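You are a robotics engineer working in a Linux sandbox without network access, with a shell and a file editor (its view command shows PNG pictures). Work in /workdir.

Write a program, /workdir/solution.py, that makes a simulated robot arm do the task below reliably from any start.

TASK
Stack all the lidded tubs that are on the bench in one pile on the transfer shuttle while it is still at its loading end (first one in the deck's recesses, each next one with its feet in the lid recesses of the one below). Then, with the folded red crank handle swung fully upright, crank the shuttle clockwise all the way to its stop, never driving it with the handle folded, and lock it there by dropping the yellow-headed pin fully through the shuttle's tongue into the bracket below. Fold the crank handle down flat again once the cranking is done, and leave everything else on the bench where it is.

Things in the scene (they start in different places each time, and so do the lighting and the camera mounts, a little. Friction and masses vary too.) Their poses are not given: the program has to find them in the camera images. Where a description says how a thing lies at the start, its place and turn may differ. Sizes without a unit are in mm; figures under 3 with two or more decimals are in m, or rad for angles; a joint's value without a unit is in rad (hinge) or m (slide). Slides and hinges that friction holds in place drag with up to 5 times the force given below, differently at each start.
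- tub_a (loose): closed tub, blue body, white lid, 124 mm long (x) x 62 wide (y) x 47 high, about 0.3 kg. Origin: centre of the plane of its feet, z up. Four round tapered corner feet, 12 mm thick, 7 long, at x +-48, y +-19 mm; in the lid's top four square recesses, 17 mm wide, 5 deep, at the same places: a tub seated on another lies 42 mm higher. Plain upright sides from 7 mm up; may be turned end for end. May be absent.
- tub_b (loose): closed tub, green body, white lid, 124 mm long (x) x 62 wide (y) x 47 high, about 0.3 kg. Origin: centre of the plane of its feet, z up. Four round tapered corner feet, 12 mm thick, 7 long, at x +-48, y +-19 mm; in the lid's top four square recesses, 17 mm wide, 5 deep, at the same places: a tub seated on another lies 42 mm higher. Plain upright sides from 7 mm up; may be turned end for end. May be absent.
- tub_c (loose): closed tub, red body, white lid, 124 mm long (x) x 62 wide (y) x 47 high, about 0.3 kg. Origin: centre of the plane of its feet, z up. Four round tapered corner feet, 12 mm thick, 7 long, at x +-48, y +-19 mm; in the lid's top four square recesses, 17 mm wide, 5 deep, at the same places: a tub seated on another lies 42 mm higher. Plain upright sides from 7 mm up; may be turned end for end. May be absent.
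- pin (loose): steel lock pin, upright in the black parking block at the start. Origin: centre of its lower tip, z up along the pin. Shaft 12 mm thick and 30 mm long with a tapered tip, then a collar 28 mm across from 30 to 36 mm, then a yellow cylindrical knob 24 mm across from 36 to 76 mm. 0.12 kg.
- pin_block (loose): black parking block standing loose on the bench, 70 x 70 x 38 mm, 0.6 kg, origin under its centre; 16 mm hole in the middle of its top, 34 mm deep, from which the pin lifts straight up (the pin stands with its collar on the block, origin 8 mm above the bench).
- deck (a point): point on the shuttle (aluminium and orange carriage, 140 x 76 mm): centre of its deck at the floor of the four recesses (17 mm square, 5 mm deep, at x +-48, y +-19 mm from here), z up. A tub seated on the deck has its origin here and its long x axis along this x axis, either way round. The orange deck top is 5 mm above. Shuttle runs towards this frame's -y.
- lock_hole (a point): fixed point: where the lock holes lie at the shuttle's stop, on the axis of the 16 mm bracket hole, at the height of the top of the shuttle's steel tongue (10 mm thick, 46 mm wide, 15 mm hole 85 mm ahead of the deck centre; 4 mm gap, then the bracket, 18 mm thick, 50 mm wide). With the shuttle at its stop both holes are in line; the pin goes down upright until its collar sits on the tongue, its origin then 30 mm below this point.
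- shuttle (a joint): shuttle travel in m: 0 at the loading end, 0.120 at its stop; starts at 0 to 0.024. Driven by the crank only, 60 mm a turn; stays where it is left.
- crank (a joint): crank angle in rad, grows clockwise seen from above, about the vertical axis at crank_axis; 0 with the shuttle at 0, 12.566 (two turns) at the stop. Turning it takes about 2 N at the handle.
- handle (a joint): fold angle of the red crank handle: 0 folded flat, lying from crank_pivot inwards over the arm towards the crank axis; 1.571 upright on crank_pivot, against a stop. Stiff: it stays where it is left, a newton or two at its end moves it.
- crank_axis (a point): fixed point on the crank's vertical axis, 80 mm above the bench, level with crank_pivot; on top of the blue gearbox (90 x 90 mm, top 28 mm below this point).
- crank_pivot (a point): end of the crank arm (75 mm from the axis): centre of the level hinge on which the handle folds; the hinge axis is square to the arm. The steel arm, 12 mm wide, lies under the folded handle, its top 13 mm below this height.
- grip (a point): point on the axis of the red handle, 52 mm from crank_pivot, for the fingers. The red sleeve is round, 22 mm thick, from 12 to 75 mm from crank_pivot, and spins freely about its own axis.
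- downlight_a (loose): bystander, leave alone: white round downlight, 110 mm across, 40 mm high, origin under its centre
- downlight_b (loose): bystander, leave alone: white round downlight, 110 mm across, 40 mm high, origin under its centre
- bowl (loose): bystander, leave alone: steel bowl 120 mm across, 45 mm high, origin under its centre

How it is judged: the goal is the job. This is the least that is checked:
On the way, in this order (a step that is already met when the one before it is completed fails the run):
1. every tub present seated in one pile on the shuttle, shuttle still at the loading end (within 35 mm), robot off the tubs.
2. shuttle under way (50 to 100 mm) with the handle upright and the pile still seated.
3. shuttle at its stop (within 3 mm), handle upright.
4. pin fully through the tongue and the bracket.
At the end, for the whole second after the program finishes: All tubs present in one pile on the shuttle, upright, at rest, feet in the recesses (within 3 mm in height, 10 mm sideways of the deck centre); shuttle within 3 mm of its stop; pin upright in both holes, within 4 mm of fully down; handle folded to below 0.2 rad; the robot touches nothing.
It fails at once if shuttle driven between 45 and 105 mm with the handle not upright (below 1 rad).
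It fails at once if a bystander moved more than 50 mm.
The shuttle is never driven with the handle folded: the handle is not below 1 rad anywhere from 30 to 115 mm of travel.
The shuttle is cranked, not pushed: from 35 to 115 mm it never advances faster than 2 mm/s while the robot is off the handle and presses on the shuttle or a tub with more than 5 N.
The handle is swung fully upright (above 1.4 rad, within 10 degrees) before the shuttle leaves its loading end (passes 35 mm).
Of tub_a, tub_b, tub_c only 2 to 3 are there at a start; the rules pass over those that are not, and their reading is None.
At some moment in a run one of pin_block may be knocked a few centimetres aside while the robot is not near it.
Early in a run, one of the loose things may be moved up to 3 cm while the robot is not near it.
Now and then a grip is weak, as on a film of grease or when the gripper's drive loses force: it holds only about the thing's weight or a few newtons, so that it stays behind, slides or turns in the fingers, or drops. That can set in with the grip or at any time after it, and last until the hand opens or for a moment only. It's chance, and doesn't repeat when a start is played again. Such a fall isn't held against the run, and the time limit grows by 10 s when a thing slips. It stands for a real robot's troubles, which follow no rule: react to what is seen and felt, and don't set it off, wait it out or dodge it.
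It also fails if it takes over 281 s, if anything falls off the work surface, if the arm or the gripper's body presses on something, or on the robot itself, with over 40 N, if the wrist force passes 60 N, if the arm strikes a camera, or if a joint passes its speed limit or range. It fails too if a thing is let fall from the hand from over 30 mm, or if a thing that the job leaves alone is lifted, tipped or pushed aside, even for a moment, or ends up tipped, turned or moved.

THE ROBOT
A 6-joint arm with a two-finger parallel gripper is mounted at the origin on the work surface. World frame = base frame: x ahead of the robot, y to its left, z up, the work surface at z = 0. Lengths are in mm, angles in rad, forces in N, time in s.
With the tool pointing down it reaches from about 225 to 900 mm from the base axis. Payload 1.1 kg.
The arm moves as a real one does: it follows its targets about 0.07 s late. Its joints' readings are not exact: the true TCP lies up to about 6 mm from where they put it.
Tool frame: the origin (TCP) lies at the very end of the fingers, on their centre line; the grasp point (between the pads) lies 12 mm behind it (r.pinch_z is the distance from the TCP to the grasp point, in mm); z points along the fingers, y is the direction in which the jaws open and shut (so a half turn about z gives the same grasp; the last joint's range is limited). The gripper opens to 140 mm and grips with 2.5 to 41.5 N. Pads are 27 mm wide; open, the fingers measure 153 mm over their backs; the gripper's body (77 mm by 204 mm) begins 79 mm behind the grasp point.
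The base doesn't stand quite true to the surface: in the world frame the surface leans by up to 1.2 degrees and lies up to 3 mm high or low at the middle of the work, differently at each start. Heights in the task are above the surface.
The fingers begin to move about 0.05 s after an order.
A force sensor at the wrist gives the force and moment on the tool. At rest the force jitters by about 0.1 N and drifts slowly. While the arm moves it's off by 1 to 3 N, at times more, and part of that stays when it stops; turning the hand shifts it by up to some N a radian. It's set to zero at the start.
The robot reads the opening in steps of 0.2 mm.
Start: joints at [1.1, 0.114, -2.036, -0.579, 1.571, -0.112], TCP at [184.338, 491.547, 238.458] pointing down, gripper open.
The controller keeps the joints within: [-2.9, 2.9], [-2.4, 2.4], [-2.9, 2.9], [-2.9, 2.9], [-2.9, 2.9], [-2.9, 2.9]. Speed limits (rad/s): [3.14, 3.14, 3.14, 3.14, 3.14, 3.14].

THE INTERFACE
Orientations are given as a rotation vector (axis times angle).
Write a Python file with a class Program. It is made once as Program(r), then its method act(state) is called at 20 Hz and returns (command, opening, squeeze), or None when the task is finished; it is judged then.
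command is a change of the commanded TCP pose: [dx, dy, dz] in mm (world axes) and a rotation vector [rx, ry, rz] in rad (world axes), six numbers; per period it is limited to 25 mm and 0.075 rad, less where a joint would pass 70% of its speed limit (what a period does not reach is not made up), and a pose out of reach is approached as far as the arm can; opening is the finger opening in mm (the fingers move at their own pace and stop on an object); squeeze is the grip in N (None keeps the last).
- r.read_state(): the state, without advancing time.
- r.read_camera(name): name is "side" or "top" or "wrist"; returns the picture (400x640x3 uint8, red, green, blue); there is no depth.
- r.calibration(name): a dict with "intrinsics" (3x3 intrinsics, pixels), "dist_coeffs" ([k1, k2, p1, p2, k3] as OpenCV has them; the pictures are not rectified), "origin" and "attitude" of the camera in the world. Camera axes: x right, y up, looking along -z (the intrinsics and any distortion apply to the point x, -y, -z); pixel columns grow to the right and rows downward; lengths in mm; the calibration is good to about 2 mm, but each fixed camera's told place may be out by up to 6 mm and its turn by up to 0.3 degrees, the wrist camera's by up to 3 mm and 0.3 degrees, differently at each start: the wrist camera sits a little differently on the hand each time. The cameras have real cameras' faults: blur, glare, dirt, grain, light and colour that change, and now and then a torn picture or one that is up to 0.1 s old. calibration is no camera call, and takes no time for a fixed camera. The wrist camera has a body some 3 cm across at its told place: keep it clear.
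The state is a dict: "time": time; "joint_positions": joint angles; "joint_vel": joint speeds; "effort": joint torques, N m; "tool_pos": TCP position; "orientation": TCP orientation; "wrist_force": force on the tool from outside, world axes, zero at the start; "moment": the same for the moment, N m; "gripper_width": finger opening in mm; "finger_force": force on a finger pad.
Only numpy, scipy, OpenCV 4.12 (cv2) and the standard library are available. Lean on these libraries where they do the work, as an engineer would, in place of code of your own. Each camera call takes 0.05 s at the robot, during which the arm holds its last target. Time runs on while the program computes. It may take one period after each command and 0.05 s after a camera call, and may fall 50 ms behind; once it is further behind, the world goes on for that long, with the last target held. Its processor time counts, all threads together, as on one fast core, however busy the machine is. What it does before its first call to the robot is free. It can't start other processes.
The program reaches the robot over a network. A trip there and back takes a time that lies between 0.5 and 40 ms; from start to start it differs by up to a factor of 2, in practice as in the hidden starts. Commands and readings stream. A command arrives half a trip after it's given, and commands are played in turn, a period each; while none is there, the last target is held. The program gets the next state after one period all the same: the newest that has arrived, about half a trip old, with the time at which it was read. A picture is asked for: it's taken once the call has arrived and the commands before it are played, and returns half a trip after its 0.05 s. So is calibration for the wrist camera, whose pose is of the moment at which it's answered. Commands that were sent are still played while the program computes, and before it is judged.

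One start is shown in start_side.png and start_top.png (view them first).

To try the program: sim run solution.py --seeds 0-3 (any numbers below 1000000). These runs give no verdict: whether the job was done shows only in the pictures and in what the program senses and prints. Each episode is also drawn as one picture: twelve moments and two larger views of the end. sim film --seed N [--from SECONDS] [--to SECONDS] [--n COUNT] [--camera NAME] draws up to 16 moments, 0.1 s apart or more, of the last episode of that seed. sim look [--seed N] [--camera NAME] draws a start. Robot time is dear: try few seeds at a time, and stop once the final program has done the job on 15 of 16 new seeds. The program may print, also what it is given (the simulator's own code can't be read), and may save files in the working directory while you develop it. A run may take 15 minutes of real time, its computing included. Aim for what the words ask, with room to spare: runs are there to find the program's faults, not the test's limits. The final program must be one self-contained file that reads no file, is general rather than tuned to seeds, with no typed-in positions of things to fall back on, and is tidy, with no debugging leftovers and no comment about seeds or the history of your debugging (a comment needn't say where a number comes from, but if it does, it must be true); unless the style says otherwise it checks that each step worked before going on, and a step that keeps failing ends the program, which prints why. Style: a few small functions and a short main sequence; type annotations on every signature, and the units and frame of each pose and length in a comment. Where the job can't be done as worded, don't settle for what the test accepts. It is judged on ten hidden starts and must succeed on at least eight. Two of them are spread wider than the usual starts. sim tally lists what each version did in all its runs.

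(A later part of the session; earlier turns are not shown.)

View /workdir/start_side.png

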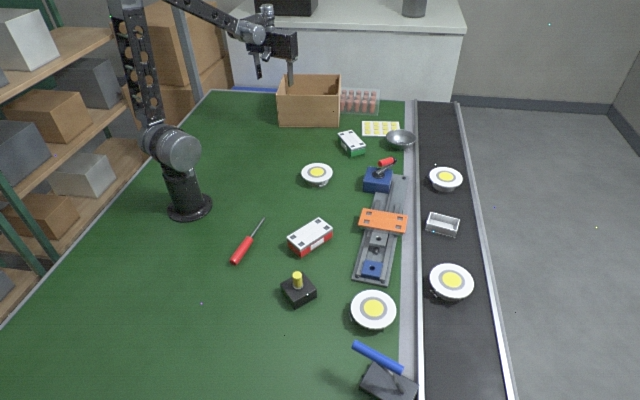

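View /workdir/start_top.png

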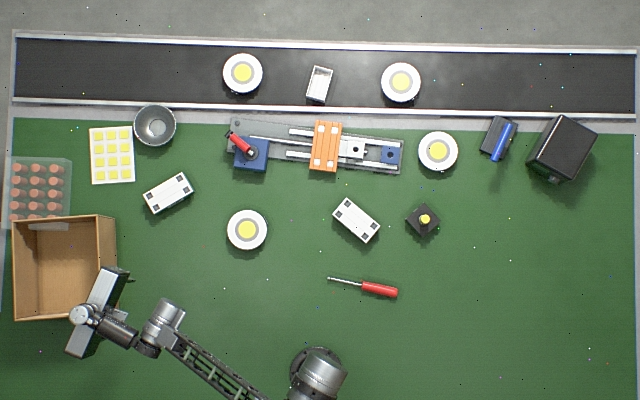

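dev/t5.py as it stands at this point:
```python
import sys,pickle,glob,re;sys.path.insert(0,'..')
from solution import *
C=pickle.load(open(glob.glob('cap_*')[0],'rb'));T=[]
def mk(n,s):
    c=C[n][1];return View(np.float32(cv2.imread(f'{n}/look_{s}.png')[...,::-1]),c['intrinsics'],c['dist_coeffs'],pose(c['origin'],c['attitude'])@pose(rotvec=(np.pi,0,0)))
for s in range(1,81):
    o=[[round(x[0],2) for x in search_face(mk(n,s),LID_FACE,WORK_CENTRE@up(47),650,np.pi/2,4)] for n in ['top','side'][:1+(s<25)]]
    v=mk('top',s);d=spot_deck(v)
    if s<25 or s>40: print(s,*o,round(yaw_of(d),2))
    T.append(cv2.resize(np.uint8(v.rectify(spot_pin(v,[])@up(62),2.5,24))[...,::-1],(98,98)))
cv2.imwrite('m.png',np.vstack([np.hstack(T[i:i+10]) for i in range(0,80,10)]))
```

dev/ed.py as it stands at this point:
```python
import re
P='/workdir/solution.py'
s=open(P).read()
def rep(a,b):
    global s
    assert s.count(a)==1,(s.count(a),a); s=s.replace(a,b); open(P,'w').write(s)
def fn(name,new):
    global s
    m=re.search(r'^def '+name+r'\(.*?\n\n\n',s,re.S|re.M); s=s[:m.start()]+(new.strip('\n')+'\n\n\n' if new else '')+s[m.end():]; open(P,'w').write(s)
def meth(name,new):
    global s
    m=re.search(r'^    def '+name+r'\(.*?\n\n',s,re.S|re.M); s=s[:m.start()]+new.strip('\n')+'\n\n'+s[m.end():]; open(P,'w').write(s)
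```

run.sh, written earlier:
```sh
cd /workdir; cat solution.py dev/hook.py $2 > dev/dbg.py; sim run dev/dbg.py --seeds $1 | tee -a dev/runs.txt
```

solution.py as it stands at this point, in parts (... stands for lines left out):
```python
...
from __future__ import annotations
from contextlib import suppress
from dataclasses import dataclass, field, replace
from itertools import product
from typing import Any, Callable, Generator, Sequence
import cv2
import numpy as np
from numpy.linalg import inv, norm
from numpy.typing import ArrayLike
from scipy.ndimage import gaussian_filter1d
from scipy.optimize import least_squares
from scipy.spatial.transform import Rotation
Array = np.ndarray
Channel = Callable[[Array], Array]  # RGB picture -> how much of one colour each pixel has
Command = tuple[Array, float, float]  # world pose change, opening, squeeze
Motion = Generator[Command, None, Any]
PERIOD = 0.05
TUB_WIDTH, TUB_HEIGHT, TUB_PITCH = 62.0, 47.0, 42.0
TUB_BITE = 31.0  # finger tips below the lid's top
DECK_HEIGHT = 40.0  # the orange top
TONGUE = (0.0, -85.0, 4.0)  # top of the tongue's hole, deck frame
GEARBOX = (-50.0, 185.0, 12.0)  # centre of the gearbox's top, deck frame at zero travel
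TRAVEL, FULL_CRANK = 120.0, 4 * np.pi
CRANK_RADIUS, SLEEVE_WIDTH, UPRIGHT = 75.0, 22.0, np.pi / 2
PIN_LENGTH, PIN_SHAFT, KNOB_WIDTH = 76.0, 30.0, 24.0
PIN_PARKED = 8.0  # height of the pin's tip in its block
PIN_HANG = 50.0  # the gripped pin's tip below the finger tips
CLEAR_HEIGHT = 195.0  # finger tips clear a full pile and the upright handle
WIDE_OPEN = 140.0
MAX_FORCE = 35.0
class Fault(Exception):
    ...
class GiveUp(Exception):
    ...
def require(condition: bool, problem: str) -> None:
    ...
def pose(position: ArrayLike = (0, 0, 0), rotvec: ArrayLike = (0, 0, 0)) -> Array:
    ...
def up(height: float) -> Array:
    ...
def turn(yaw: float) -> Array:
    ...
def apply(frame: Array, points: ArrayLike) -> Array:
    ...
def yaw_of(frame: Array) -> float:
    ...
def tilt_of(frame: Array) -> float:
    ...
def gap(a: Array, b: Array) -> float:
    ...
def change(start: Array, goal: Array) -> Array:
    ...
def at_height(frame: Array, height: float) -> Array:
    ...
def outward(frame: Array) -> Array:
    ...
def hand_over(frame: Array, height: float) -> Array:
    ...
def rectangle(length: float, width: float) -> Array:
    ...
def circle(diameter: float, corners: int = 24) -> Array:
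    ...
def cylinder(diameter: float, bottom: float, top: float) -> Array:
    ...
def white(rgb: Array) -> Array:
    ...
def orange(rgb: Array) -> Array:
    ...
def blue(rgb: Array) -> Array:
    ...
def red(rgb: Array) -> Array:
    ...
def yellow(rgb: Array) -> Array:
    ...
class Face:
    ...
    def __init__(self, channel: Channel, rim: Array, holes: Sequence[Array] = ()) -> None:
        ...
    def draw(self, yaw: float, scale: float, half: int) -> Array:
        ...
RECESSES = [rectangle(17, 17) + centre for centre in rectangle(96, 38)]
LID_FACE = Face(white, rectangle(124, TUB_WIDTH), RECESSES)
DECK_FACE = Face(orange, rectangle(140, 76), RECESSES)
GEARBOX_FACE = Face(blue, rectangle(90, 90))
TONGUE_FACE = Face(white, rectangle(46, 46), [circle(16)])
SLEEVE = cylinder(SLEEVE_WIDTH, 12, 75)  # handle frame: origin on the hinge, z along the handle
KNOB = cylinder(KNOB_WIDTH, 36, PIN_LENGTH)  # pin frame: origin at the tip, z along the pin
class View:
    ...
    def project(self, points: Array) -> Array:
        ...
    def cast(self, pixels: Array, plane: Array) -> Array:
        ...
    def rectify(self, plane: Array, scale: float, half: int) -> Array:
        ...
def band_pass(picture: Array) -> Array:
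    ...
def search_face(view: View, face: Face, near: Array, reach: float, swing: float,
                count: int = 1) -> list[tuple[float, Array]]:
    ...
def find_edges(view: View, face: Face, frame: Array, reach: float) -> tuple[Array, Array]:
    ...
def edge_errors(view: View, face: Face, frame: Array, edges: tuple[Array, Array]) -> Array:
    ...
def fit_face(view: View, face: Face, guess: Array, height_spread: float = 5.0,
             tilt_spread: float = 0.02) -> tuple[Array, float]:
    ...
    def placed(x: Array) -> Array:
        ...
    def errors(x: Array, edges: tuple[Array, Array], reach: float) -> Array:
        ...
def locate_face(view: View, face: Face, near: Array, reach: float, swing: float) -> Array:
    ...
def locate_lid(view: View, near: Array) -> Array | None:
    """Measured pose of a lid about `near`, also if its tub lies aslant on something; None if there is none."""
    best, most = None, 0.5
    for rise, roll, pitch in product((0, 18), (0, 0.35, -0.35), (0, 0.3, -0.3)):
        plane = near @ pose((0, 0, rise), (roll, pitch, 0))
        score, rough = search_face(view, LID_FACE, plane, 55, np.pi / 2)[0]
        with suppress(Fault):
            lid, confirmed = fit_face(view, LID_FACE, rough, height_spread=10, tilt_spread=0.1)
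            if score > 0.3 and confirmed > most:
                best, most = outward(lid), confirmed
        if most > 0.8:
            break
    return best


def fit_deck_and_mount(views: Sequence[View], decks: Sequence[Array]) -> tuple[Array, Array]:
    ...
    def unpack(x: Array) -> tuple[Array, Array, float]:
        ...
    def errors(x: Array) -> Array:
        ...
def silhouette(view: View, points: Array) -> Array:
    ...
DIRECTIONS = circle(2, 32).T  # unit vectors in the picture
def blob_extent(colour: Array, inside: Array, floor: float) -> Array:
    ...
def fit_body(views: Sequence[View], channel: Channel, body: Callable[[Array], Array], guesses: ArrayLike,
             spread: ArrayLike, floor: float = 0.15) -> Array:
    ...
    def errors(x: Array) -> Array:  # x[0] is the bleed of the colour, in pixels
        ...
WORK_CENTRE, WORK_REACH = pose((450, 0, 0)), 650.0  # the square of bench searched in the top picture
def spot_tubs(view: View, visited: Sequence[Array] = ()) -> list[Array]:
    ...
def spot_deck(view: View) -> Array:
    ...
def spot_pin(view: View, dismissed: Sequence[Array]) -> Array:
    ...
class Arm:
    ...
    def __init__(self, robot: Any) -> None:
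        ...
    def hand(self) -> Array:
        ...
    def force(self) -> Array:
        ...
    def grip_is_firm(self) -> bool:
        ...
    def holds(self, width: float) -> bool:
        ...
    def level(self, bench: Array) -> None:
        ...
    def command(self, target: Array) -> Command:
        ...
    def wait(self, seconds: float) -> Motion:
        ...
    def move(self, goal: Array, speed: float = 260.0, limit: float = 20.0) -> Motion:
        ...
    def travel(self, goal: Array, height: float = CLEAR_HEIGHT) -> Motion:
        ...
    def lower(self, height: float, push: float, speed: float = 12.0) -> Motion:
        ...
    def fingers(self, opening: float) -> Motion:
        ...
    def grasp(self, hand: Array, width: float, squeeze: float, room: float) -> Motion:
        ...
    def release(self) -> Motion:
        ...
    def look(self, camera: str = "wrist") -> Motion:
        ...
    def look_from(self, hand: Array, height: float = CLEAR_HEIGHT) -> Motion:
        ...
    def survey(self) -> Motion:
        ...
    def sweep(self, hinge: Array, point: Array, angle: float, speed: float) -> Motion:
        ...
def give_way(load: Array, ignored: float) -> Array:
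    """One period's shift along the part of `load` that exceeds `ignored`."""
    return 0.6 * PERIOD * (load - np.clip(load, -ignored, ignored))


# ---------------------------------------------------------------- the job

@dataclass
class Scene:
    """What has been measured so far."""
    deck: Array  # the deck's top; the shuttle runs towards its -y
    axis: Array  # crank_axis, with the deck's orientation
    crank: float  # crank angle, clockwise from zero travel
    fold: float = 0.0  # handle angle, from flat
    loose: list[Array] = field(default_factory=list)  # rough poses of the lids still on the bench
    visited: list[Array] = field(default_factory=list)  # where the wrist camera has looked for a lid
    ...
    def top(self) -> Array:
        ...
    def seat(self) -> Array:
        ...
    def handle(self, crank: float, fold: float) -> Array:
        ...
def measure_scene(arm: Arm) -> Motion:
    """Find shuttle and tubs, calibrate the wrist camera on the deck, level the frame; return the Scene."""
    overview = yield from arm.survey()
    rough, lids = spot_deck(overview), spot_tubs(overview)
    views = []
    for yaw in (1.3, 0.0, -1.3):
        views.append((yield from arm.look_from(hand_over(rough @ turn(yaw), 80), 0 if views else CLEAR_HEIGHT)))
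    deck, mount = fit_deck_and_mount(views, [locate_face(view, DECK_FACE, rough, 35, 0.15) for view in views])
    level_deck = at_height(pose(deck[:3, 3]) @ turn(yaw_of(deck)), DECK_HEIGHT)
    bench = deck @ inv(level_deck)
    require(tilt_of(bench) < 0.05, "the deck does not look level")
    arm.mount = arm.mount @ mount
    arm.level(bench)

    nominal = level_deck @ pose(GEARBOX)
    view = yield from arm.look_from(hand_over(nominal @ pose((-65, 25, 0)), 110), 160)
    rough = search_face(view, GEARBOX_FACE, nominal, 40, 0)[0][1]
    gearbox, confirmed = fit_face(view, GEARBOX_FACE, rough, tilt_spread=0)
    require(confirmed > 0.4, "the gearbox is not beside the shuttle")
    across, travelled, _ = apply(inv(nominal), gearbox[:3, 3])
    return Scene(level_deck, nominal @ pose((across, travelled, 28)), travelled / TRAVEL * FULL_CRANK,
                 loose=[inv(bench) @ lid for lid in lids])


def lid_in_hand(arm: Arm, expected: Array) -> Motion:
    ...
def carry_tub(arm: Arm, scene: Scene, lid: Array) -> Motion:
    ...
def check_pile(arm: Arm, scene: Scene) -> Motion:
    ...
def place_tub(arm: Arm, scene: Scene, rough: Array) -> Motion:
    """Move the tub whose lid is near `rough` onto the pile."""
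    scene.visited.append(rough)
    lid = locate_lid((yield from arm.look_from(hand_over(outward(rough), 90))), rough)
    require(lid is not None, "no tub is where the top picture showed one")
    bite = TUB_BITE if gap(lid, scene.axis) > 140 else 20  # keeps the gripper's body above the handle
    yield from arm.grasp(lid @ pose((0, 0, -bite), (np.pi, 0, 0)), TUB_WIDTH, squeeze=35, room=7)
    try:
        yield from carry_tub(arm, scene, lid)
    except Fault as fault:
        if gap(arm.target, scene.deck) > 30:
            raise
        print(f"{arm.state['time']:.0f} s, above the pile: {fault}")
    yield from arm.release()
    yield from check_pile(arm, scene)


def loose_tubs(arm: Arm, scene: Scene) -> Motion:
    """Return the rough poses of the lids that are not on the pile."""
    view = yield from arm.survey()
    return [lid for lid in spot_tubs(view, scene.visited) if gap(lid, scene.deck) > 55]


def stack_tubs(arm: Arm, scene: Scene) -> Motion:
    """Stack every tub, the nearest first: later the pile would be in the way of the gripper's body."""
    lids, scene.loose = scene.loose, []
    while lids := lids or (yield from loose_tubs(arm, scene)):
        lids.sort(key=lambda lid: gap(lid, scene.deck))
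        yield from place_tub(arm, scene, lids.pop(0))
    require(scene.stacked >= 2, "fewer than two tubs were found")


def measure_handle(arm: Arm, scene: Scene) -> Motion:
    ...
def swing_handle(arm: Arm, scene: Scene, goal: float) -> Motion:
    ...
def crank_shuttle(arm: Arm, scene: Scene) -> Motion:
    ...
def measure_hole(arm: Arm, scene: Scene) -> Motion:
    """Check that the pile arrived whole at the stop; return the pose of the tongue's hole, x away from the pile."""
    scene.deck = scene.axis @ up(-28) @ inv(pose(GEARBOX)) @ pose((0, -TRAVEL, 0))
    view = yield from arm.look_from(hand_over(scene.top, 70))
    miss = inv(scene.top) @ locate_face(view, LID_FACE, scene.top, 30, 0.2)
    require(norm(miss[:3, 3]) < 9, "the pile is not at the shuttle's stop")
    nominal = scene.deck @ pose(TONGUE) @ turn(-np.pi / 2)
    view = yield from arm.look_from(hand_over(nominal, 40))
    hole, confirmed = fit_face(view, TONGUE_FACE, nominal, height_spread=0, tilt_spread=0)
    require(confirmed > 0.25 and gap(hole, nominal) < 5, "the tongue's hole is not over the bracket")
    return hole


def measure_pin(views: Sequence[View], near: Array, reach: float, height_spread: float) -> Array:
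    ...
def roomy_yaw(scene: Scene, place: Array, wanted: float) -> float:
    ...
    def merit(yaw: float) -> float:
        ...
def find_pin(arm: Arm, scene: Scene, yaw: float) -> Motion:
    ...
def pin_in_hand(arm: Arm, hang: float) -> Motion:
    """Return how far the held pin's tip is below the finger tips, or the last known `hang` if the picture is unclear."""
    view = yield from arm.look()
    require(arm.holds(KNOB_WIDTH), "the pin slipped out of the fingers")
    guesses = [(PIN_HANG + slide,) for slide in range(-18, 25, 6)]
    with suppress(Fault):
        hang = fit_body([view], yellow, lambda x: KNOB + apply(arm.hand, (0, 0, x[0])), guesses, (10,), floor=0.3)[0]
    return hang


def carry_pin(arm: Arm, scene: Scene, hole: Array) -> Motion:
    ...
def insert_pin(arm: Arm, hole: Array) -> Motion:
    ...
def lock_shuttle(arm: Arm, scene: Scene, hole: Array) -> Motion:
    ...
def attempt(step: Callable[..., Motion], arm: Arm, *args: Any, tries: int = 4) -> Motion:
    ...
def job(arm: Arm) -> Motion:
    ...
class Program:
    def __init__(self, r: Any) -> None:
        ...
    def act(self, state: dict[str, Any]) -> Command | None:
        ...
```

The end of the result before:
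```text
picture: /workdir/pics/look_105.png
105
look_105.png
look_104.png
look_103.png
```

```bash
cd /workdir; for s in $(seq 1 24); do cp pics/look_$((s+40)).png dev/side/look_$s.png; done; for s in $(seq 41 80); do cp pics/look_$((s+24)).png dev/top/look_$s.png; done; cd dev; python3 t5.py
```

View /workdir/dev/m.png

```text
1 [0.9, 0.88, 0.87, 0.45] [0.88, 0.88, 0.76, 0.44] 0.14
2 [0.92, 0.87, 0.4, 0.39] [0.77, 0.57, 0.44, 0.41] -0.14
3 [0.88, 0.87, 0.86, 0.43] [0.91, 0.75, 0.69, 0.49] 0.0
4 [0.87, 0.83, 0.79, 0.41] [0.86, 0.83, 0.82, 0.44] -0.14
5 [0.82, 0.81, 0.81, 0.5] [0.83, 0.59, 0.49, 0.46] -0.07
6 [0.9, 0.85, 0.42, 0.41] [0.88, 0.76, 0.4, 0.39] -0.07
7 [0.9, 0.89, 0.41, 0.4] [0.85, 0.51, 0.41, 0.41] -0.07
8 [0.91, 0.84, 0.48, 0.47] [0.81, 0.75, 0.41, 0.4] 0.0
9 [0.79, 0.78, 0.78, 0.44] [0.8, 0.76, 0.64, 0.42] 0.07
10 [0.89, 0.86, 0.46, 0.44] [0.86, 0.71, 0.41, 0.36] -0.14
11 [0.81, 0.71, 0.41, 0.39] [0.82, 0.78, 0.41, 0.4] -0.07
12 [0.9, 0.84, 0.83, 0.49] [0.85, 0.8, 0.69, 0.46] -0.07
13 [0.9, 0.89, 0.89, 0.43] [0.85, 0.83, 0.76, 0.43] -0.07
14 [0.88, 0.87, 0.85, 0.43] [0.74, 0.61, 0.54, 0.4] 0.07
15 [0.87, 0.87, 0.86, 0.41] [0.85, 0.76, 0.75, 0.42] -0.14
16 [0.85, 0.85, 0.46, 0.4] [0.81, 0.64, 0.43, 0.41] 0.0
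17 [0.88, 0.86, 0.45, 0.43] [0.83, 0.78, 0.41, 0.4] -0.07
18 [0.66, 0.63, 0.39, 0.39] [0.83, 0.46, 0.44, 0.43] -0.14
19 [0.89, 0.87, 0.48, 0.42] [0.81, 0.73, 0.41, 0.41] -0.14
20 [0.93, 0.89, 0.44, 0.4] [0.84, 0.83, 0.43, 0.4] 0.0
21 [0.9, 0.89, 0.87, 0.43] [0.88, 0.84, 0.77, 0.4] -0.07
22 [0.89, 0.89, 0.42, 0.41] [0.8, 0.78, 0.41, 0.4] 0.07
23 [0.89, 0.88, 0.86, 0.4] [0.81, 0.69, 0.66, 0.38] -0.14
24 [0.89, 0.87, 0.84, 0.42] [0.87, 0.87, 0.63, 0.46] 0.0
41 [0.9, 0.83, 0.45, 0.43] 0.07
42 [0.9, 0.84, 0.45, 0.43] 0.0
43 [0.91, 0.89, 0.89, 0.45] 0.07
44 [0.9, 0.88, 0.87, 0.47] 0.14
45 [0.84, 0.84, 0.42, 0.39] 0.07
46 [0.9, 0.87, 0.39, 0.38] 0.0
47 [0.91, 0.89, 0.87, 0.47] -0.07
48 [0.93, 0.9, 0.85, 0.42] 0.0
49 [0.89, 0.88, 0.87, 0.43] 0.07
50 [0.89, 0.86, 0.41, 0.4] 0.14
51 [0.85, 0.84, 0.47, 0.45] -0.07
52 [0.86, 0.86, 0.45, 0.45] -0.14
53 [0.93, 0.86, 0.42, 0.42] 0.14
54 [0.8, 0.74, 0.47, 0.42] 0.07
55 [0.87, 0.87, 0.84, 0.43] -0.07
56 [0.8, 0.8, 0.43, 0.42] 0.07
57 [0.88, 0.87, 0.42, 0.4] -0.07
58 [0.9, 0.82, 0.43, 0.42] -0.07
59 [0.91, 0.89, 0.4, 0.38] -0.07
60 [0.88, 0.85, 0.85, 0.45] 0.07
61 [0.88, 0.86, 0.39, 0.39] 0.07
62 [0.83, 0.81, 0.78, 0.44] -0.07
63 [0.91, 0.9, 0.85, 0.48] 0.0
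64 [0.88, 0.83, 0.46, 0.44] 0.0
65 [0.91, 0.87, 0.42, 0.42] -0.07
66 [0.9, 0.87, 0.84, 0.45] 0.0
67 [0.88, 0.84, 0.46, 0.41] -0.07
68 [0.86, 0.85, 0.44, 0.42] 0.07
69 [0.86, 0.83, 0.43, 0.43] 0.07
70 [0.89, 0.86, 0.42, 0.42] 0.07
71 [0.87, 0.86, 0.43, 0.4] 0.07
72 [0.92, 0.91, 0.4, 0.4] -0.14
73 [0.87, 0.85, 0.4, 0.4] 0.07
74 [0.87, 0.87, 0.86, 0.42] 0.0
75 [0.89, 0.89, 0.85, 0.39] 0.07
76 [0.91, 0.88, 0.42, 0.41] 0.07
77 [0.86, 0.86, 0.84, 0.46] -0.07
78 [0.88, 0.87, 0.76, 0.45] 0.07
79 [0.91, 0.91, 0.86, 0.46] -0.14
80 [0.88, 0.87, 0.86, 0.45] 0.0
```

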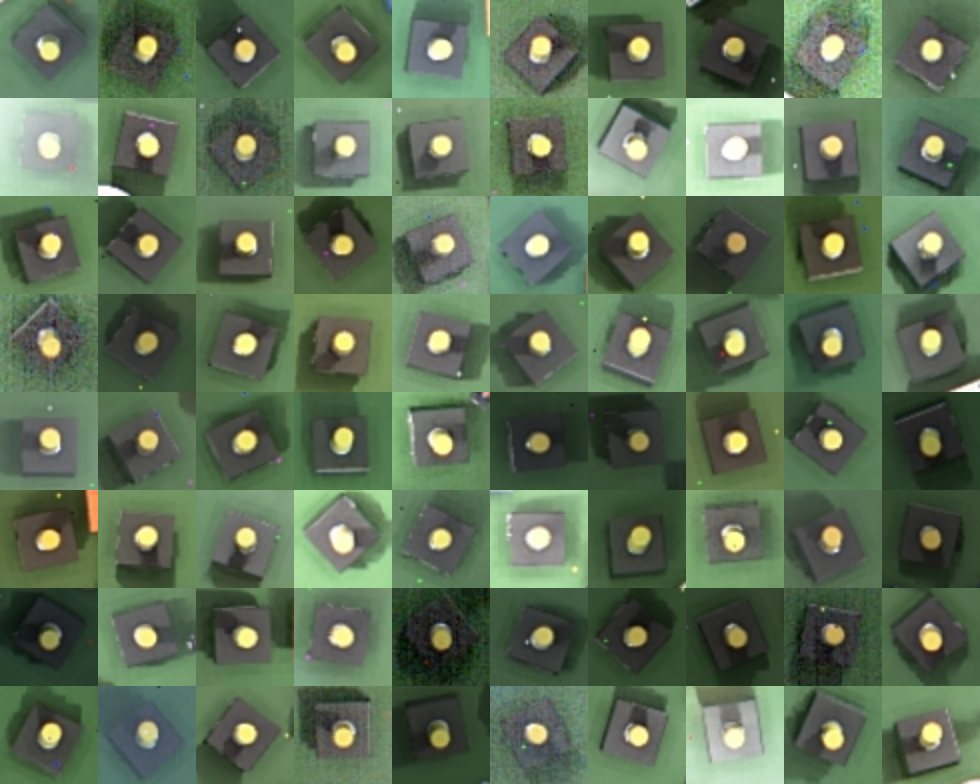

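```bash
cd /workdir/dev; cat > e5.py <<'E'
from ed import *
fn('spot_tubs','''
def spot_tubs(view: View) -> tuple[list[Array], list[Array]]:
    """Rough poses of the lids in the top picture: the sure matches and the doubtful ones."""
    matches = search_face(view, LID_FACE, WORK_CENTRE @ up(TUB_HEIGHT), WORK_REACH, np.pi / 2, count=3)
    return ([lid for score, lid in matches if score > 0.62],
            [lid for score, lid in matches if 0.51 < score <= 0.62 and 280 < norm(lid[:2, 3]) < 760])
''')
rep('rough, lids = spot_deck(overview), spot_tubs(overview)','rough, lids = spot_deck(overview), spot_tubs(overview)[0]')
rep('                 loose=[inv','                 tubs=max(len(lids), 2), loose=[inv')
rep('''    fold: float = 0.0 ''','''    tubs: int  # there are at least this many
    fold: float = 0.0 ''')
rep('''    view = yield from arm.survey()
    return [lid for lid in spot_tubs(view, scene.visited) if''','''    sure, doubtful = spot_tubs((yield from arm.survey()))
    unchecked = [lid for lid in doubtful if all(gap(lid, place) > 20 for place in scene.visited)]
    return [lid for lid in sure + unchecked if''')
rep('require(scene.stacked >= 2, "fewer than two tubs were found")','require(scene.stacked >= scene.tubs, "a tub is neither on the pile nor upright on the bench")')
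rep('''    hole, confirmed = fit_face(view, TONGUE_FACE, nominal, height_spread=0, tilt_spread=0)
    require(confirmed > 0.25 and gap(hole, nominal) < 5, "the tongue's hole is not over the bracket")
    return hole
''','''    with suppress(Fault):
        hole, confirmed = fit_face(view, TONGUE_FACE, nominal, height_spread=0, tilt_spread=0)
        if confirmed > 0.4 and gap(hole, nominal) < 5:
            return pose(hole[:3, 3]) @ turn(yaw_of(nominal))
    return nominal  # glare hides the bare steel: go by the measured deck and gearbox
''')
rep('''    scene.visited.append(rough)
    lid = locate_lid((yield from arm.look_from(hand_over(outward(rough), 90))), rough)
    require(lid is not None, "no tub is where the top picture showed one")
''','''    height = max(rough[2, 3] + 90, scene.top[2, 3] + 25)
    lid = locate_lid((yield from arm.look_from(at_height(hand_over(outward(rough), 0), height))), rough)
    if lid is None:
        scene.no_tub.append(rough)
        raise Fault("no tub is where the top picture showed one")
''')
rep('in scene.visited)','in scene.no_tub)')
rep('visited: list[Array] = field(default_factory=list)  # where the wrist camera has looked for a lid','no_tub: list[Array] = field(default_factory=list)  # where the wrist camera has found no lid')
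E
python3 e5.py; cat > inj.py <<'E'

_N={}
def _n(k): _N[k]=_N.get(k,0)+1; return _N[k]
_ct=carry_tub
def carry_tub(arm,scene,lid):
    n=_n('tub'); d0=gap(lid,scene.deck); deck=scene.deck
    if n==1: scene.deck=deck@pose((8,4,0)); _P('!! INJ offset')
    frac=.5+.4*(lid[0,3]%1); done=False
    try:
        for c in _ct(arm,scene,lid):
            if n==3 and not done and gap(arm.hand,deck)<frac*d0: done=3; _P(_t(),'!! INJ drop',frac)
            if done and done is not True: c=(c[0],70,c[2]); done=done-1 or True
            yield c
    finally: scene.deck=deck
_sw=Arm.sweep
def _s(self,*a,**k):
    n=_n('sweep')
    for i,c in enumerate(_sw(self,*a,**k)):
        if (n==1 and i>25) or (n==3 and i>100): c=(c[0],23.5,2.5)
        yield c
Arm.sweep=_s
_ip=insert_pin
def insert_pin(arm,hole): return _ip(arm,hole@pose((0,6,0)))
E
time bash run.sh 14,18,27,30 dev/inj.py; for t in $(ls -t log_*.txt | head -4); do echo $t; grep -vE 'orange' $t | cut -c1-110; done
```

```text
seed 14: ran (169.85 s, 3.33 s of it while the program computed)
  peaks (forces smoothed over 0.04 s; joint_speed as a share of its limit): {'wrist_N': 12.32, 'joint_speed': 0.57}
  printed:
    tag 94035
    27 s, stack_tubs: the tub is not seated
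    57 s, above the pile: the tub slipped out of the fingers
    60 s, stack_tubs: no new tub is on the pile
    122 s, crank_shuttle: the handle stands at 0.88 rad
    161 s, crank_shuttle: the red thing in the wrist picture has the wrong shape
    164 s, crank_shuttle: the red thing in the wrist picture has the wrong shape
    168 s, crank_shuttle: the red thing in the wrist picture has the wrong shape
    Stopped: crank_shuttle failed 4 times.
seed 18: ran (78.7 s, 3.32 s of it while the program computed)
  peaks (forces smoothed over 0.04 s; joint_speed as a share of its limit): {'wrist_N': 11.05, 'joint_speed': 0.43}
  printed:
    tag 68433
    29 s, stack_tubs: the tub is not seated
    64 s, above the pile: the tub slipped out of the fingers
    67 s, stack_tubs: no new tub is on the pile
    71 s, stack_tubs: a tub is neither on the pile nor upright on the bench
    73 s, stack_tubs: a tub is neither on the pile nor upright on the bench
    74 s, stack_tubs: a tub is neither on the pile nor upright on the bench
    76 s, stack_tubs: a tub is neither on the pile nor upright on the bench
    Stopped: stack_tubs failed 6 times.
seed 27: ran (172.21 s, 3.21 s of it while the program computed)
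  peaks (forces smoothed over 0.04 s; joint_speed as a share of its limit): {'wrist_N': 11.18, 'joint_speed': 0.45}
  printed:
    tag 66504
    27 s, stack_tubs: the tub is not seated
    61 s, above the pile: the tub slipped out of the fingers
    64 s, stack_tubs: no new tub is on the pile
    122 s, crank_shuttle: the handle stands at 0.89 rad
    164 s, crank_shuttle: the wrist picture does not show what was expected there
    167 s, crank_shuttle: the wrist picture does not show what was expected there
    170 s, crank_shuttle: the wrist picture does not show what was expected there
    Stopped: crank_shuttle failed 4 times.
seed 30: ran (166.96 s, 3.63 s of it while the program computed)
  peaks (forces smoothed over 0.04 s; joint_speed as a share of its limit): {'wrist_N': 14.29, 'joint_speed': 0.44}
  printed:
    tag 66178
    27 s, stack_tubs: the tub is not seated
    56 s, above the pile: the tub slipped out of the fingers
    59 s, stack_tubs: no new tub is on the pile
    118 s, crank_shuttle: the handle stands at 0.74 rad
    158 s, crank_shuttle: the red thing in the wrist picture has the wrong shape
    162 s, crank_shuttle: the red thing in the wrist picture has the wrong shape
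    165 s, crank_shuttle: the red thing in the wrist picture has the wrong shape
    Stopped: crank_shuttle failed 4 times.
seed 14 drawn, picture: /workdir/pics/film_19_14.png
seed 18 drawn, picture: /workdir/pics/film_19_18.png
seed 27 drawn, picture: /workdir/pics/film_19_27.png
seed 30 drawn, picture: /workdir/pics/film_19_30.png
4 run
log_94035.txt
deck [653.7  -65.9   41.2    0.02  -0.62   5.21] mount [-0.8   0.1   0.1   0.28 -0.01 -0.01]
[12.3 v4] face blue [585.   132.2   46.5   -0.     0.     5.24] 0.93 d [-0.5  1.  -5.5]
[14.4 v5] face white [473.8    5.2   47.1    0.2    0.03  20.87] 1.0 d [-1.8  0.7 -0.6]
!! INJ offset
[19.6 v6] face white [473.     4.6   61.4   -0.01  -0.07  20.84] 0.71 d [-0.7 -0.6  0.1]
[22.1 v7] face white [661.2  -61.2  112.4    0.3   -0.13   5.2 ] 0.7 d [ 0.2 -0.5  0.3]
[24.8 v7] lower from [662.  -60.3  61.1] to [663.3 -60.3  50.6] min 46.1
[27.5 v8] face white [662.1  -60.1   87.5   -0.04  -0.     5.26] 1.0 d [1.4 0.2 5.5]
!! 27 s, stack_tubs: the tub is not seated
[29.4 v9] face white [662.5  -59.8   87.6   -0.27   0.12   5.28] 1.0 d [0.4 0.2 0.1]
[34.4 v10] face white [661.6  -60.1  101.9   -0.19  -0.12   5.23] 0.7 d [-0.7 -0.4  0. ]
[36.1 v11] face white [653.5  -66.1  112.5   -0.24  -0.13   5.22] 0.7 d [0.1 0.2 0.3]
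[38.7 v11] lower from [654.2 -65.4  61.2] to [655.5 -65.5  52.4] min 46.2
[41.1 v12] face white [654.3  -65.1   82.4    0.27   0.03   5.2 ] 1.0 d [0.6 0.8 0.4]
[50.0 v14] face white [ 528.4  -295.7    50.1     0.29   -0.35   34.06] 1.0 d [1.3 0.5 3.1]
[55.1 v15] face white [ 527.5  -296.6    64.     -0.02   -0.12   34.08] 0.72 d [-0.9 -1.1 -0.4]
[56.5 v15] !! INJ drop 0.6610351281509793
!! 57 s, above the pile: the tub slipped out of the fingers
[60.5 v17] face white [686.4   -9.3  123.4   -5.86  -4.54   3.77] 0.34 d [-0.1  3.4 -0.6]
[60.5 v17] face white [657.1  -62.1  102.5  -11.63  13.93   7.29] 0.56 d [ -1.2   1.  -20. ]
[60.5 v17] face white [634.3  -34.   126.4    8.11 -12.01 -83.21] 0.27 d [ 5.2 -0.9  9. ]
[60.5 v17] face white [657.5  -67.   116.5   32.88   5.09   3.02] 0.61 d [-1.2 -1.5 -7.5]
[60.5 v17] face white [657.8  -67.3  119.3   33.28   7.66   2.15] 0.56 d [-0.7  0.3 -2.4]
[60.5 v17] face white [654.5  -62.6   82.1    0.21   0.01   5.21] 1.0 d [ -9.1   5.3 -43.9]
!! 60 s, stack_tubs: no new tub is on the pile
[69.6 v19] face white [ 592.7  -160.7    69.8     0.42  -25.56   33.77] 0.86 d [ 7.8  3.8 22.8]
[75.1 v20] face white [ 591.5  -162.6    81.4     0.64  -25.55   33.74] 0.64 d [-1.3 -2.  -3. ]
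[77.4 v21] face white [653.6  -65.9  154.8    0.03  -0.35   5.27] 0.7 d [ 0.4 -0.3  1.6]
[80.2 v21] lower from [656.6 -65.1 103.9] to [658.  -65.2  95.5] min 88.9
[82.8 v22] face white [654.5  -65.1  124.4    0.23  -0.1    5.16] 1.0 d [0.7 0.9 0.4]
[85.6 v23] face white [527.3  285.3   44.5   -0.13   0.26  13.11] 1.0 d [-0.2 -0.2 -2.5]
[90.8 v24] face white [526.8  284.9   59.3   -0.73  -0.08  13.12] 0.71 d [-0.4 -0.4  0.5]
[93.6 v25] face white [653.4  -65.6  196.1    0.09   0.02   5.22] 0.7 d [-0.   0.2  0.3]
[96.3 v25] lower from [654.2 -65.3 144.7] to [655.7 -65.4 135.6] min 129.7
[98.7 v26] face white [654.7  -65.   165.9   -0.34   0.06   5.26] 1.0 d [-1.5  0.7 -0.1]
[107.2 v29] body red [1.939 0.165] hand [480.8 168.5 195.2]
[121.8 v31] body red [1.943 0.884] hand [480.2 167.8 195. ]
!! 122 s, crank_shuttle: the handle stands at 0.88 rad
[125.0 v33] body red [1.943 0.885] hand [480.3 168.2 195.1]
[137.5 v35] body red [1.973 1.555] hand [480.3 168.3 195. ]
[149.0 v35] WEAK 1.2 23.575 [559. 202. 119.]
[149.2 v35] WEAK end 7 23.575
!! 161 s, crank_shuttle: the red thing in the wrist picture has the wrong shape
!! 164 s, crank_shuttle: the red thing in the wrist picture has the wrong shape
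!! 168 s, crank_shuttle: the red thing in the wrist picture has the wrong shape
!! Stopped: crank_shuttle failed 4 times.
log_66504.txt
deck [660.7  128.    44.4    0.87  -0.63  -2.09] mount [-2.2   0.9   0.2   0.11 -0.14 -0.03]
[11.9 v4] face blue [617.4  325.2   46.7   -0.     0.    -2.01] 0.93 d [-0.4  0.5 -5.3]
[14.4 v5] face white [506.8   61.6   47.3   -0.08   0.11  27.87] 1.0 d [-1.2  0.8  2.1]
!! INJ offset
[19.6 v6] face white [505.8   62.    61.5   -0.02  -0.29  27.95] 0.72 d [-0.9  0.1 -0.1]
[22.1 v7] face white [669.1  132.5  113.1    0.09   0.21  -2.07] 0.71 d [0.4 0.1 0.4]
[24.4 v7] lower from [669.8 131.5  61.8] to [671.1 132.4  58. ] min 46.8
[27.0 v8] face white [669.2  132.8   87.1    0.08   0.35  -2.11] 1.0 d [0.9 0.  5.1]
!! 27 s, stack_tubs: the tub is not seated
[28.9 v9] face white [669.8  132.9   87.7    0.17   0.42  -2.15] 1.0 d [-1.9  0.3  0.6]
[33.8 v10] face white [669.1  134.1  101.8   -0.04   0.11  -2.  ] 0.7 d [-0.5  0.9 -0.1]
[35.5 v11] face white [660.6  128.6  112.7    0.34  -0.11  -2.08] 0.71 d [-0.2  0.6 -0.1]
[38.3 v11] lower from [661.5 127.2  62.3] to [662.8 128.1  53.1] min 47.3
[40.9 v12] face white [661.3  128.4   82.2    0.26   0.39  -2.13] 1.0 d [0.6 0.4 0.2]
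[48.2 v14] face white [326.1  361.2   46.3   -0.08   0.33 -42.46] 1.0 d [-1.1  1.1 -0.7]
[56.9 v15] face white [326.7  361.5   60.6    0.12   0.15 137.62] 0.75 d [ 0.6  0.2 -0.1]
[59.3 v15] !! INJ drop 0.5380940676584032
!! 61 s, above the pile: the tub slipped out of the fingers
[64.2 v17] face white [717.4  177.8  127.3   -7.83  -7.22  90.08] 0.45 d [-0.2 -0.7  3.3]
[64.2 v17] face white [662.7  128.3  102.1  -18.18   2.59  -1.27] 0.65 d [ -2.7   0.5 -20.4]
[64.2 v17] face white [646.1  161.   127.6   -0.62 -19.57 -91.55] 0.36 d [ 5.7 -0.3 10.3]
[64.2 v17] face white [685.9  123.   122.4   36.71  -2.04  -1.23] 0.52 d [ 0.3 -1.8 -0.8]
[64.2 v17] face white [663.7  124.3  118.3   33.61   0.84  -3.13] 0.59 d [-1.4  0.9 -2.6]
[64.2 v17] face white [661.3  128.6   81.9    0.25   0.42  -2.17] 1.0 d [ -9.    6.2 -43.3]
!! 64 s, stack_tubs: no new tub is on the pile
[71.2 v19] face white [508.6  232.1   47.1    0.21  -0.42  55.92] 1.0 d [ 0.  -1.   0.1]
[76.4 v20] face white [507.9  231.5   61.1    0.09  -0.24  55.85] 0.7 d [-0.4 -0.7 -0.2]
[78.8 v21] face white [661.1  128.8  154.8   -0.27   0.17  -2.09] 0.68 d [0.4 0.9 0.7]
[81.5 v21] lower from [662.2 127.5 103.6] to [663.6 128.2  95. ] min 88.6
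[84.2 v22] face white [661.4  128.6  124.4   -0.29   0.05  -2.2 ] 1.0 d [-1.8  0.7  0.4]
[87.2 v23] face white [ 435.7  -217.     47.8    -0.01    0.57  -29.06] 1.0 d [-1.3  0.4  0.8]
[92.4 v24] face white [ 435.5  -215.6    62.1    -0.2     0.3   -28.93] 0.73 d [-0.3  1.1  0.1]
[95.3 v25] face white [661.   128.9  197.2   -0.95  -0.05  -2.04] 0.63 d [ 0.4 -0.1  0.8]
[98.0 v25] lower from [660.8 128.6 145.2] to [662.4 129.2 136.9] min 130.2
[100.4 v26] face white [661.   129.5  165.9   -0.2    0.52  -2.19] 1.0 d [-2.2 -0.9 -0.1]
[108.0 v29] body red [1.113 0.225] hand [515.8 283.6 195.6]
[114.3 v29] WEAK 1.3 23.165 [604. 357. 134.]
[114.6 v29] WEAK end 7 23.575
[122.5 v31] body red [1.142 0.894] hand [515.  285.6 195.5]
!! 122 s, crank_shuttle: the handle stands at 0.89 rad
[125.8 v33] body red [1.141 0.9  ] hand [513.9 288.5 195.6]
[138.2 v35] body red [1.162 1.565] hand [513.9 288.3 195.5]
[151.3 v35] WEAK 1.3 23.575 [594. 396. 128.]
[151.7 v35] WEAK end 10 23.575
!! 164 s, crank_shuttle: the wrist picture does not show what was expected there
!! 167 s, crank_shuttle: the wrist picture does not show what was expected there
!! 170 s, crank_shuttle: the wrist picture does not show what was expected there
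!! Stopped: crank_shuttle failed 4 times.
log_66178.txt
deck [628.5   59.    38.5    0.35  -0.93   1.59] mount [-0.1   0.2   0.    0.25  0.01 -0.  ]
[11.9 v4] face blue [572.9  246.5   48.    -0.     0.     1.51] 0.88 d [-0.3 -1.  -4. ]
[14.0 v5] face white [420.5  173.9   45.6   -0.42  -0.19 -10.67] 1.0 d [-1.1  0.1 -5.5]
!! INJ offset
[19.2 v6] face white [419.9  174.1   60.    -0.28  -0.22 -10.59] 0.68 d [-0.8  0.  -0. ]
[21.9 v7] face white [636.5   64.   113.4   -0.    -0.15   1.58] 0.67 d [-0.   0.2  0. ]
[24.2 v7] lower from [637.2  63.6  62. ] to [638.5  64.3  57.2] min 47.0
[26.8 v8] face white [637.3   64.6   86.9   -0.53  -0.03   1.59] 0.99 d [1.4 0.4 4.9]
!! 27 s, stack_tubs: the tub is not seated
[28.7 v9] face white [637.7   65.    86.8   -0.23   0.01   1.59] 1.0 d [ 0.4  0.4 -0.1]
[33.7 v10] face white [636.5   65.4  101.2   -0.26  -0.1    1.65] 0.68 d [-0.9  0.1  0.2]
[35.4 v11] face white [628.6   59.2  113.2   -0.05  -0.14   1.54] 0.68 d [0.2 0.  0.4]
[38.1 v11] lower from [629.5  59.6  61.5] to [630.9  60.4  52.2] min 46.5
[40.8 v12] face white [629.3   60.7   81.6   -0.5    0.09   1.62] 1.0 d [ 0.9 -0.8 -0.4]
[48.6 v14] face white [ 438.9  -168.2    51.2    -0.6    -0.44   22.91] 1.0 d [0.7 1.4 4.2]
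[53.7 v15] face white [ 437.5  -168.6    65.     -0.43   -0.32   22.86] 0.7 d [-1.5 -0.6 -0.4]
[54.9 v15] !! INJ drop 0.8759942088574462
!! 56 s, above the pile: the tub slipped out of the fingers
[59.1 v17] face white [660.6  111.1  137.1   -8.89  -6.   -84.76] 0.31 d [ 3.6 -3.7 13.1]
[59.1 v17] face white [635.6   60.4  126.4  -25.09  15.38   7.94] 0.43 d [2.4 1.3 3.9]
[59.1 v17] face white [605.2   89.8  109.8   10.53  -8.4  -87.2 ] 0.3 d [-0.9 -1.1 -7.6]
[59.1 v17] face white [654.1   46.1  130.8   25.33  -4.12 -11.94] 0.36 d [ 2.8 -1.8 11.1]
[59.1 v17] face white [635.6   54.8  123.6   32.21  17.22  -4.9 ] 0.4 d [ 2.4 -2.2  1.9]
[59.1 v17] face white [664.4   87.4  147.6   25.19  -0.71  92.59] 0.34 d [ 0.4 -3.4  0.2]
[59.1 v17] face white [632.6   59.5  120.9  -25.61   1.44   2.88] 0.66 d [-0.9  0.4 -3.1]
[59.1 v17] face white [632.7   59.4  123.2  -27.09   0.99   2.55] 0.61 d [-0.6  0.6  0.6]
[59.1 v17] face white [629.5   61.1   81.6   -0.59   0.16   1.63] 1.0 d [ -8.5   1.3 -45.3]
!! 59 s, stack_tubs: no new tub is on the pile
[67.5 v19] face white [507.3  -61.5   49.2   -0.4   -0.35  10.29] 1.0 d [0.9 0.1 2.2]
[72.7 v20] face white [506.1  -61.5   63.3   -0.31  -0.21  10.35] 0.68 d [-1.2 -0.2 -0.3]
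[72.7 v20] WEAK 26.8 61.91 [508. -61.  29.]
[73.2 v20] WEAK end 8 61.91
[74.7 v21] face white [628.5   59.8  148.9    0.02  -0.73   1.57] 0.73 d [-0.1 -0.1 -5.8]
[77.2 v21] lower from [630.   59.7 110.2] to [631.3  60.  100.7] min 95.2
[79.8 v22] face white [629.4   60.4  123.7   -0.26  -0.15   1.59] 1.0 d [ 0.9  1.3 -0.3]
[82.5 v23] face white [399.2  324.    43.6    0.     0.01  39.28] 1.0 d [ 0.2 -0.3 -3.4]
[87.8 v24] face white [398.7  323.4   58.1   -0.47   0.19  39.39] 0.71 d [-0.8 -0.8 -0. ]
[90.5 v25] face white [628.4   59.7  196.9    0.08  -0.42   1.49] 0.66 d [-0.   0.3  0.5]
[93.2 v25] lower from [630.2  59.4 145.5] to [631.6  60.  136.2] min 130.5
[95.9 v26] face white [629.4   60.3  165.8   -0.35  -0.38   1.59] 1.0 d [ 0.9  1.3 -0.2]
[103.5 v29] body red [0.441 0.093] hand [526.9 385.7 196.5]
[118.0 v31] body red [0.444 0.743] hand [530.8 386.3 196.5]
!! 118 s, crank_shuttle: the handle stands at 0.74 rad
[121.3 v33] body red [0.446 0.74 ] hand [530.7 387.1 196.5]
[134.1 v35] body red [0.444 1.572] hand [531.  387.1 196.5]
[144.1 v35] WEAK 1.1 23.575 [527. 184. 117.]
[144.1 v35] WEAK end 3 23.575
[146.3 v35] WEAK 1.3 23.575 [551. 318. 119.]
[146.5 v35] WEAK end 6 23.575
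!! 158 s, crank_shuttle: the red thing in the wrist picture has the wrong shape
!! 162 s, crank_shuttle: the red thing in the wrist picture has the wrong shape
!! 165 s, crank_shuttle: the red thing in the wrist picture has the wrong shape
!! Stopped: crank_shuttle failed 4 times.
log_68433.txt
deck [613.1   -3.2   45.8    0.42  -1.01  -5.64] mount [-1.1  -0.3  -0.1   0.26  0.02  0.02]
[12.0 v4] face blue [581.   193.4   49.9   -0.     0.    -5.48] 0.89 d [ 1.2 -0.2 -2.1]
[15.5 v5] face white [ 370.6  -302.6    48.3    -0.24   -0.2    79.61] 1.0 d [1.2 0.3 0.6]
!! INJ offset
[20.8 v6] face white [ 370.8  -302.3    62.6    -0.42   -0.3  -100.38] 0.7 d [0.1 0.1 0. ]
[24.3 v7] face white [621.6    0.9  113.3    0.45  -0.27  -5.73] 0.77 d [0.2 0.1 0.4]
[26.7 v7] lower from [620.4  -0.2  61.6] to [621.7   0.5  57.1] min 46.6
[29.3 v8] face white [621.8    0.7   87.1   -0.07  -0.21  -5.56] 1.0 d [ 3.3 -0.6  5.1]
!! 29 s, stack_tubs: the tub is not seated
[31.1 v9] face white [622.1    0.8   87.1    0.18   0.16  -5.55] 1.0 d [0.4 0.1 0. ]
[36.1 v10] face white [622.2    1.8   96.6    0.58  -0.59  -5.76] 0.82 d [ 0.3  0.7 -4.6]
[37.8 v11] face white [613.    -2.7  112.9   -0.18   0.08  -5.63] 0.81 d [ 0.   0.1 -0. ]
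[40.5 v11] lower from [612.8  -3.4  66.6] to [614.   -2.6  56.9] min 51.6
[42.9 v12] face white [613.5   -2.2   81.9    0.01  -0.08  -5.57] 1.0 d [ 0.5  1.  -0.1]
[50.7 v14] face white [573.2  426.7   45.4   -0.26   0.32 -53.49] 1.0 d [-0.8  1.2 -1.6]
[59.3 v15] face white [574.3  426.2   59.9   -0.15   0.28 126.43] 0.72 d [ 1.2 -0.3  0.3]
[61.6 v15] !! INJ drop 0.5634334960320302
!! 64 s, above the pile: the tub slipped out of the fingers
[66.8 v17] face white [651.4   42.8  140.4  -11.2   17.45 -91.64] 0.34 d [ 3.1 -5.8 16.4]
[66.8 v17] face white [613.8   -2.1   81.9    0.06   0.04  -5.54] 1.0 d [ -4.1   1.6 -40.6]
!! 67 s, stack_tubs: no new tub is on the pile
!! 71 s, stack_tubs: a tub is neither on the pile nor upright on the bench
!! 73 s, stack_tubs: a tub is neither on the pile nor upright on the bench
!! 74 s, stack_tubs: a tub is neither on the pile nor upright on the bench
!! 76 s, stack_tubs: a tub is neither on the pile nor upright on the bench
!! Stopped: stack_tubs failed 6 times.

real	4m50.306s
user	0m0.026s
sys	0m0.012s
```

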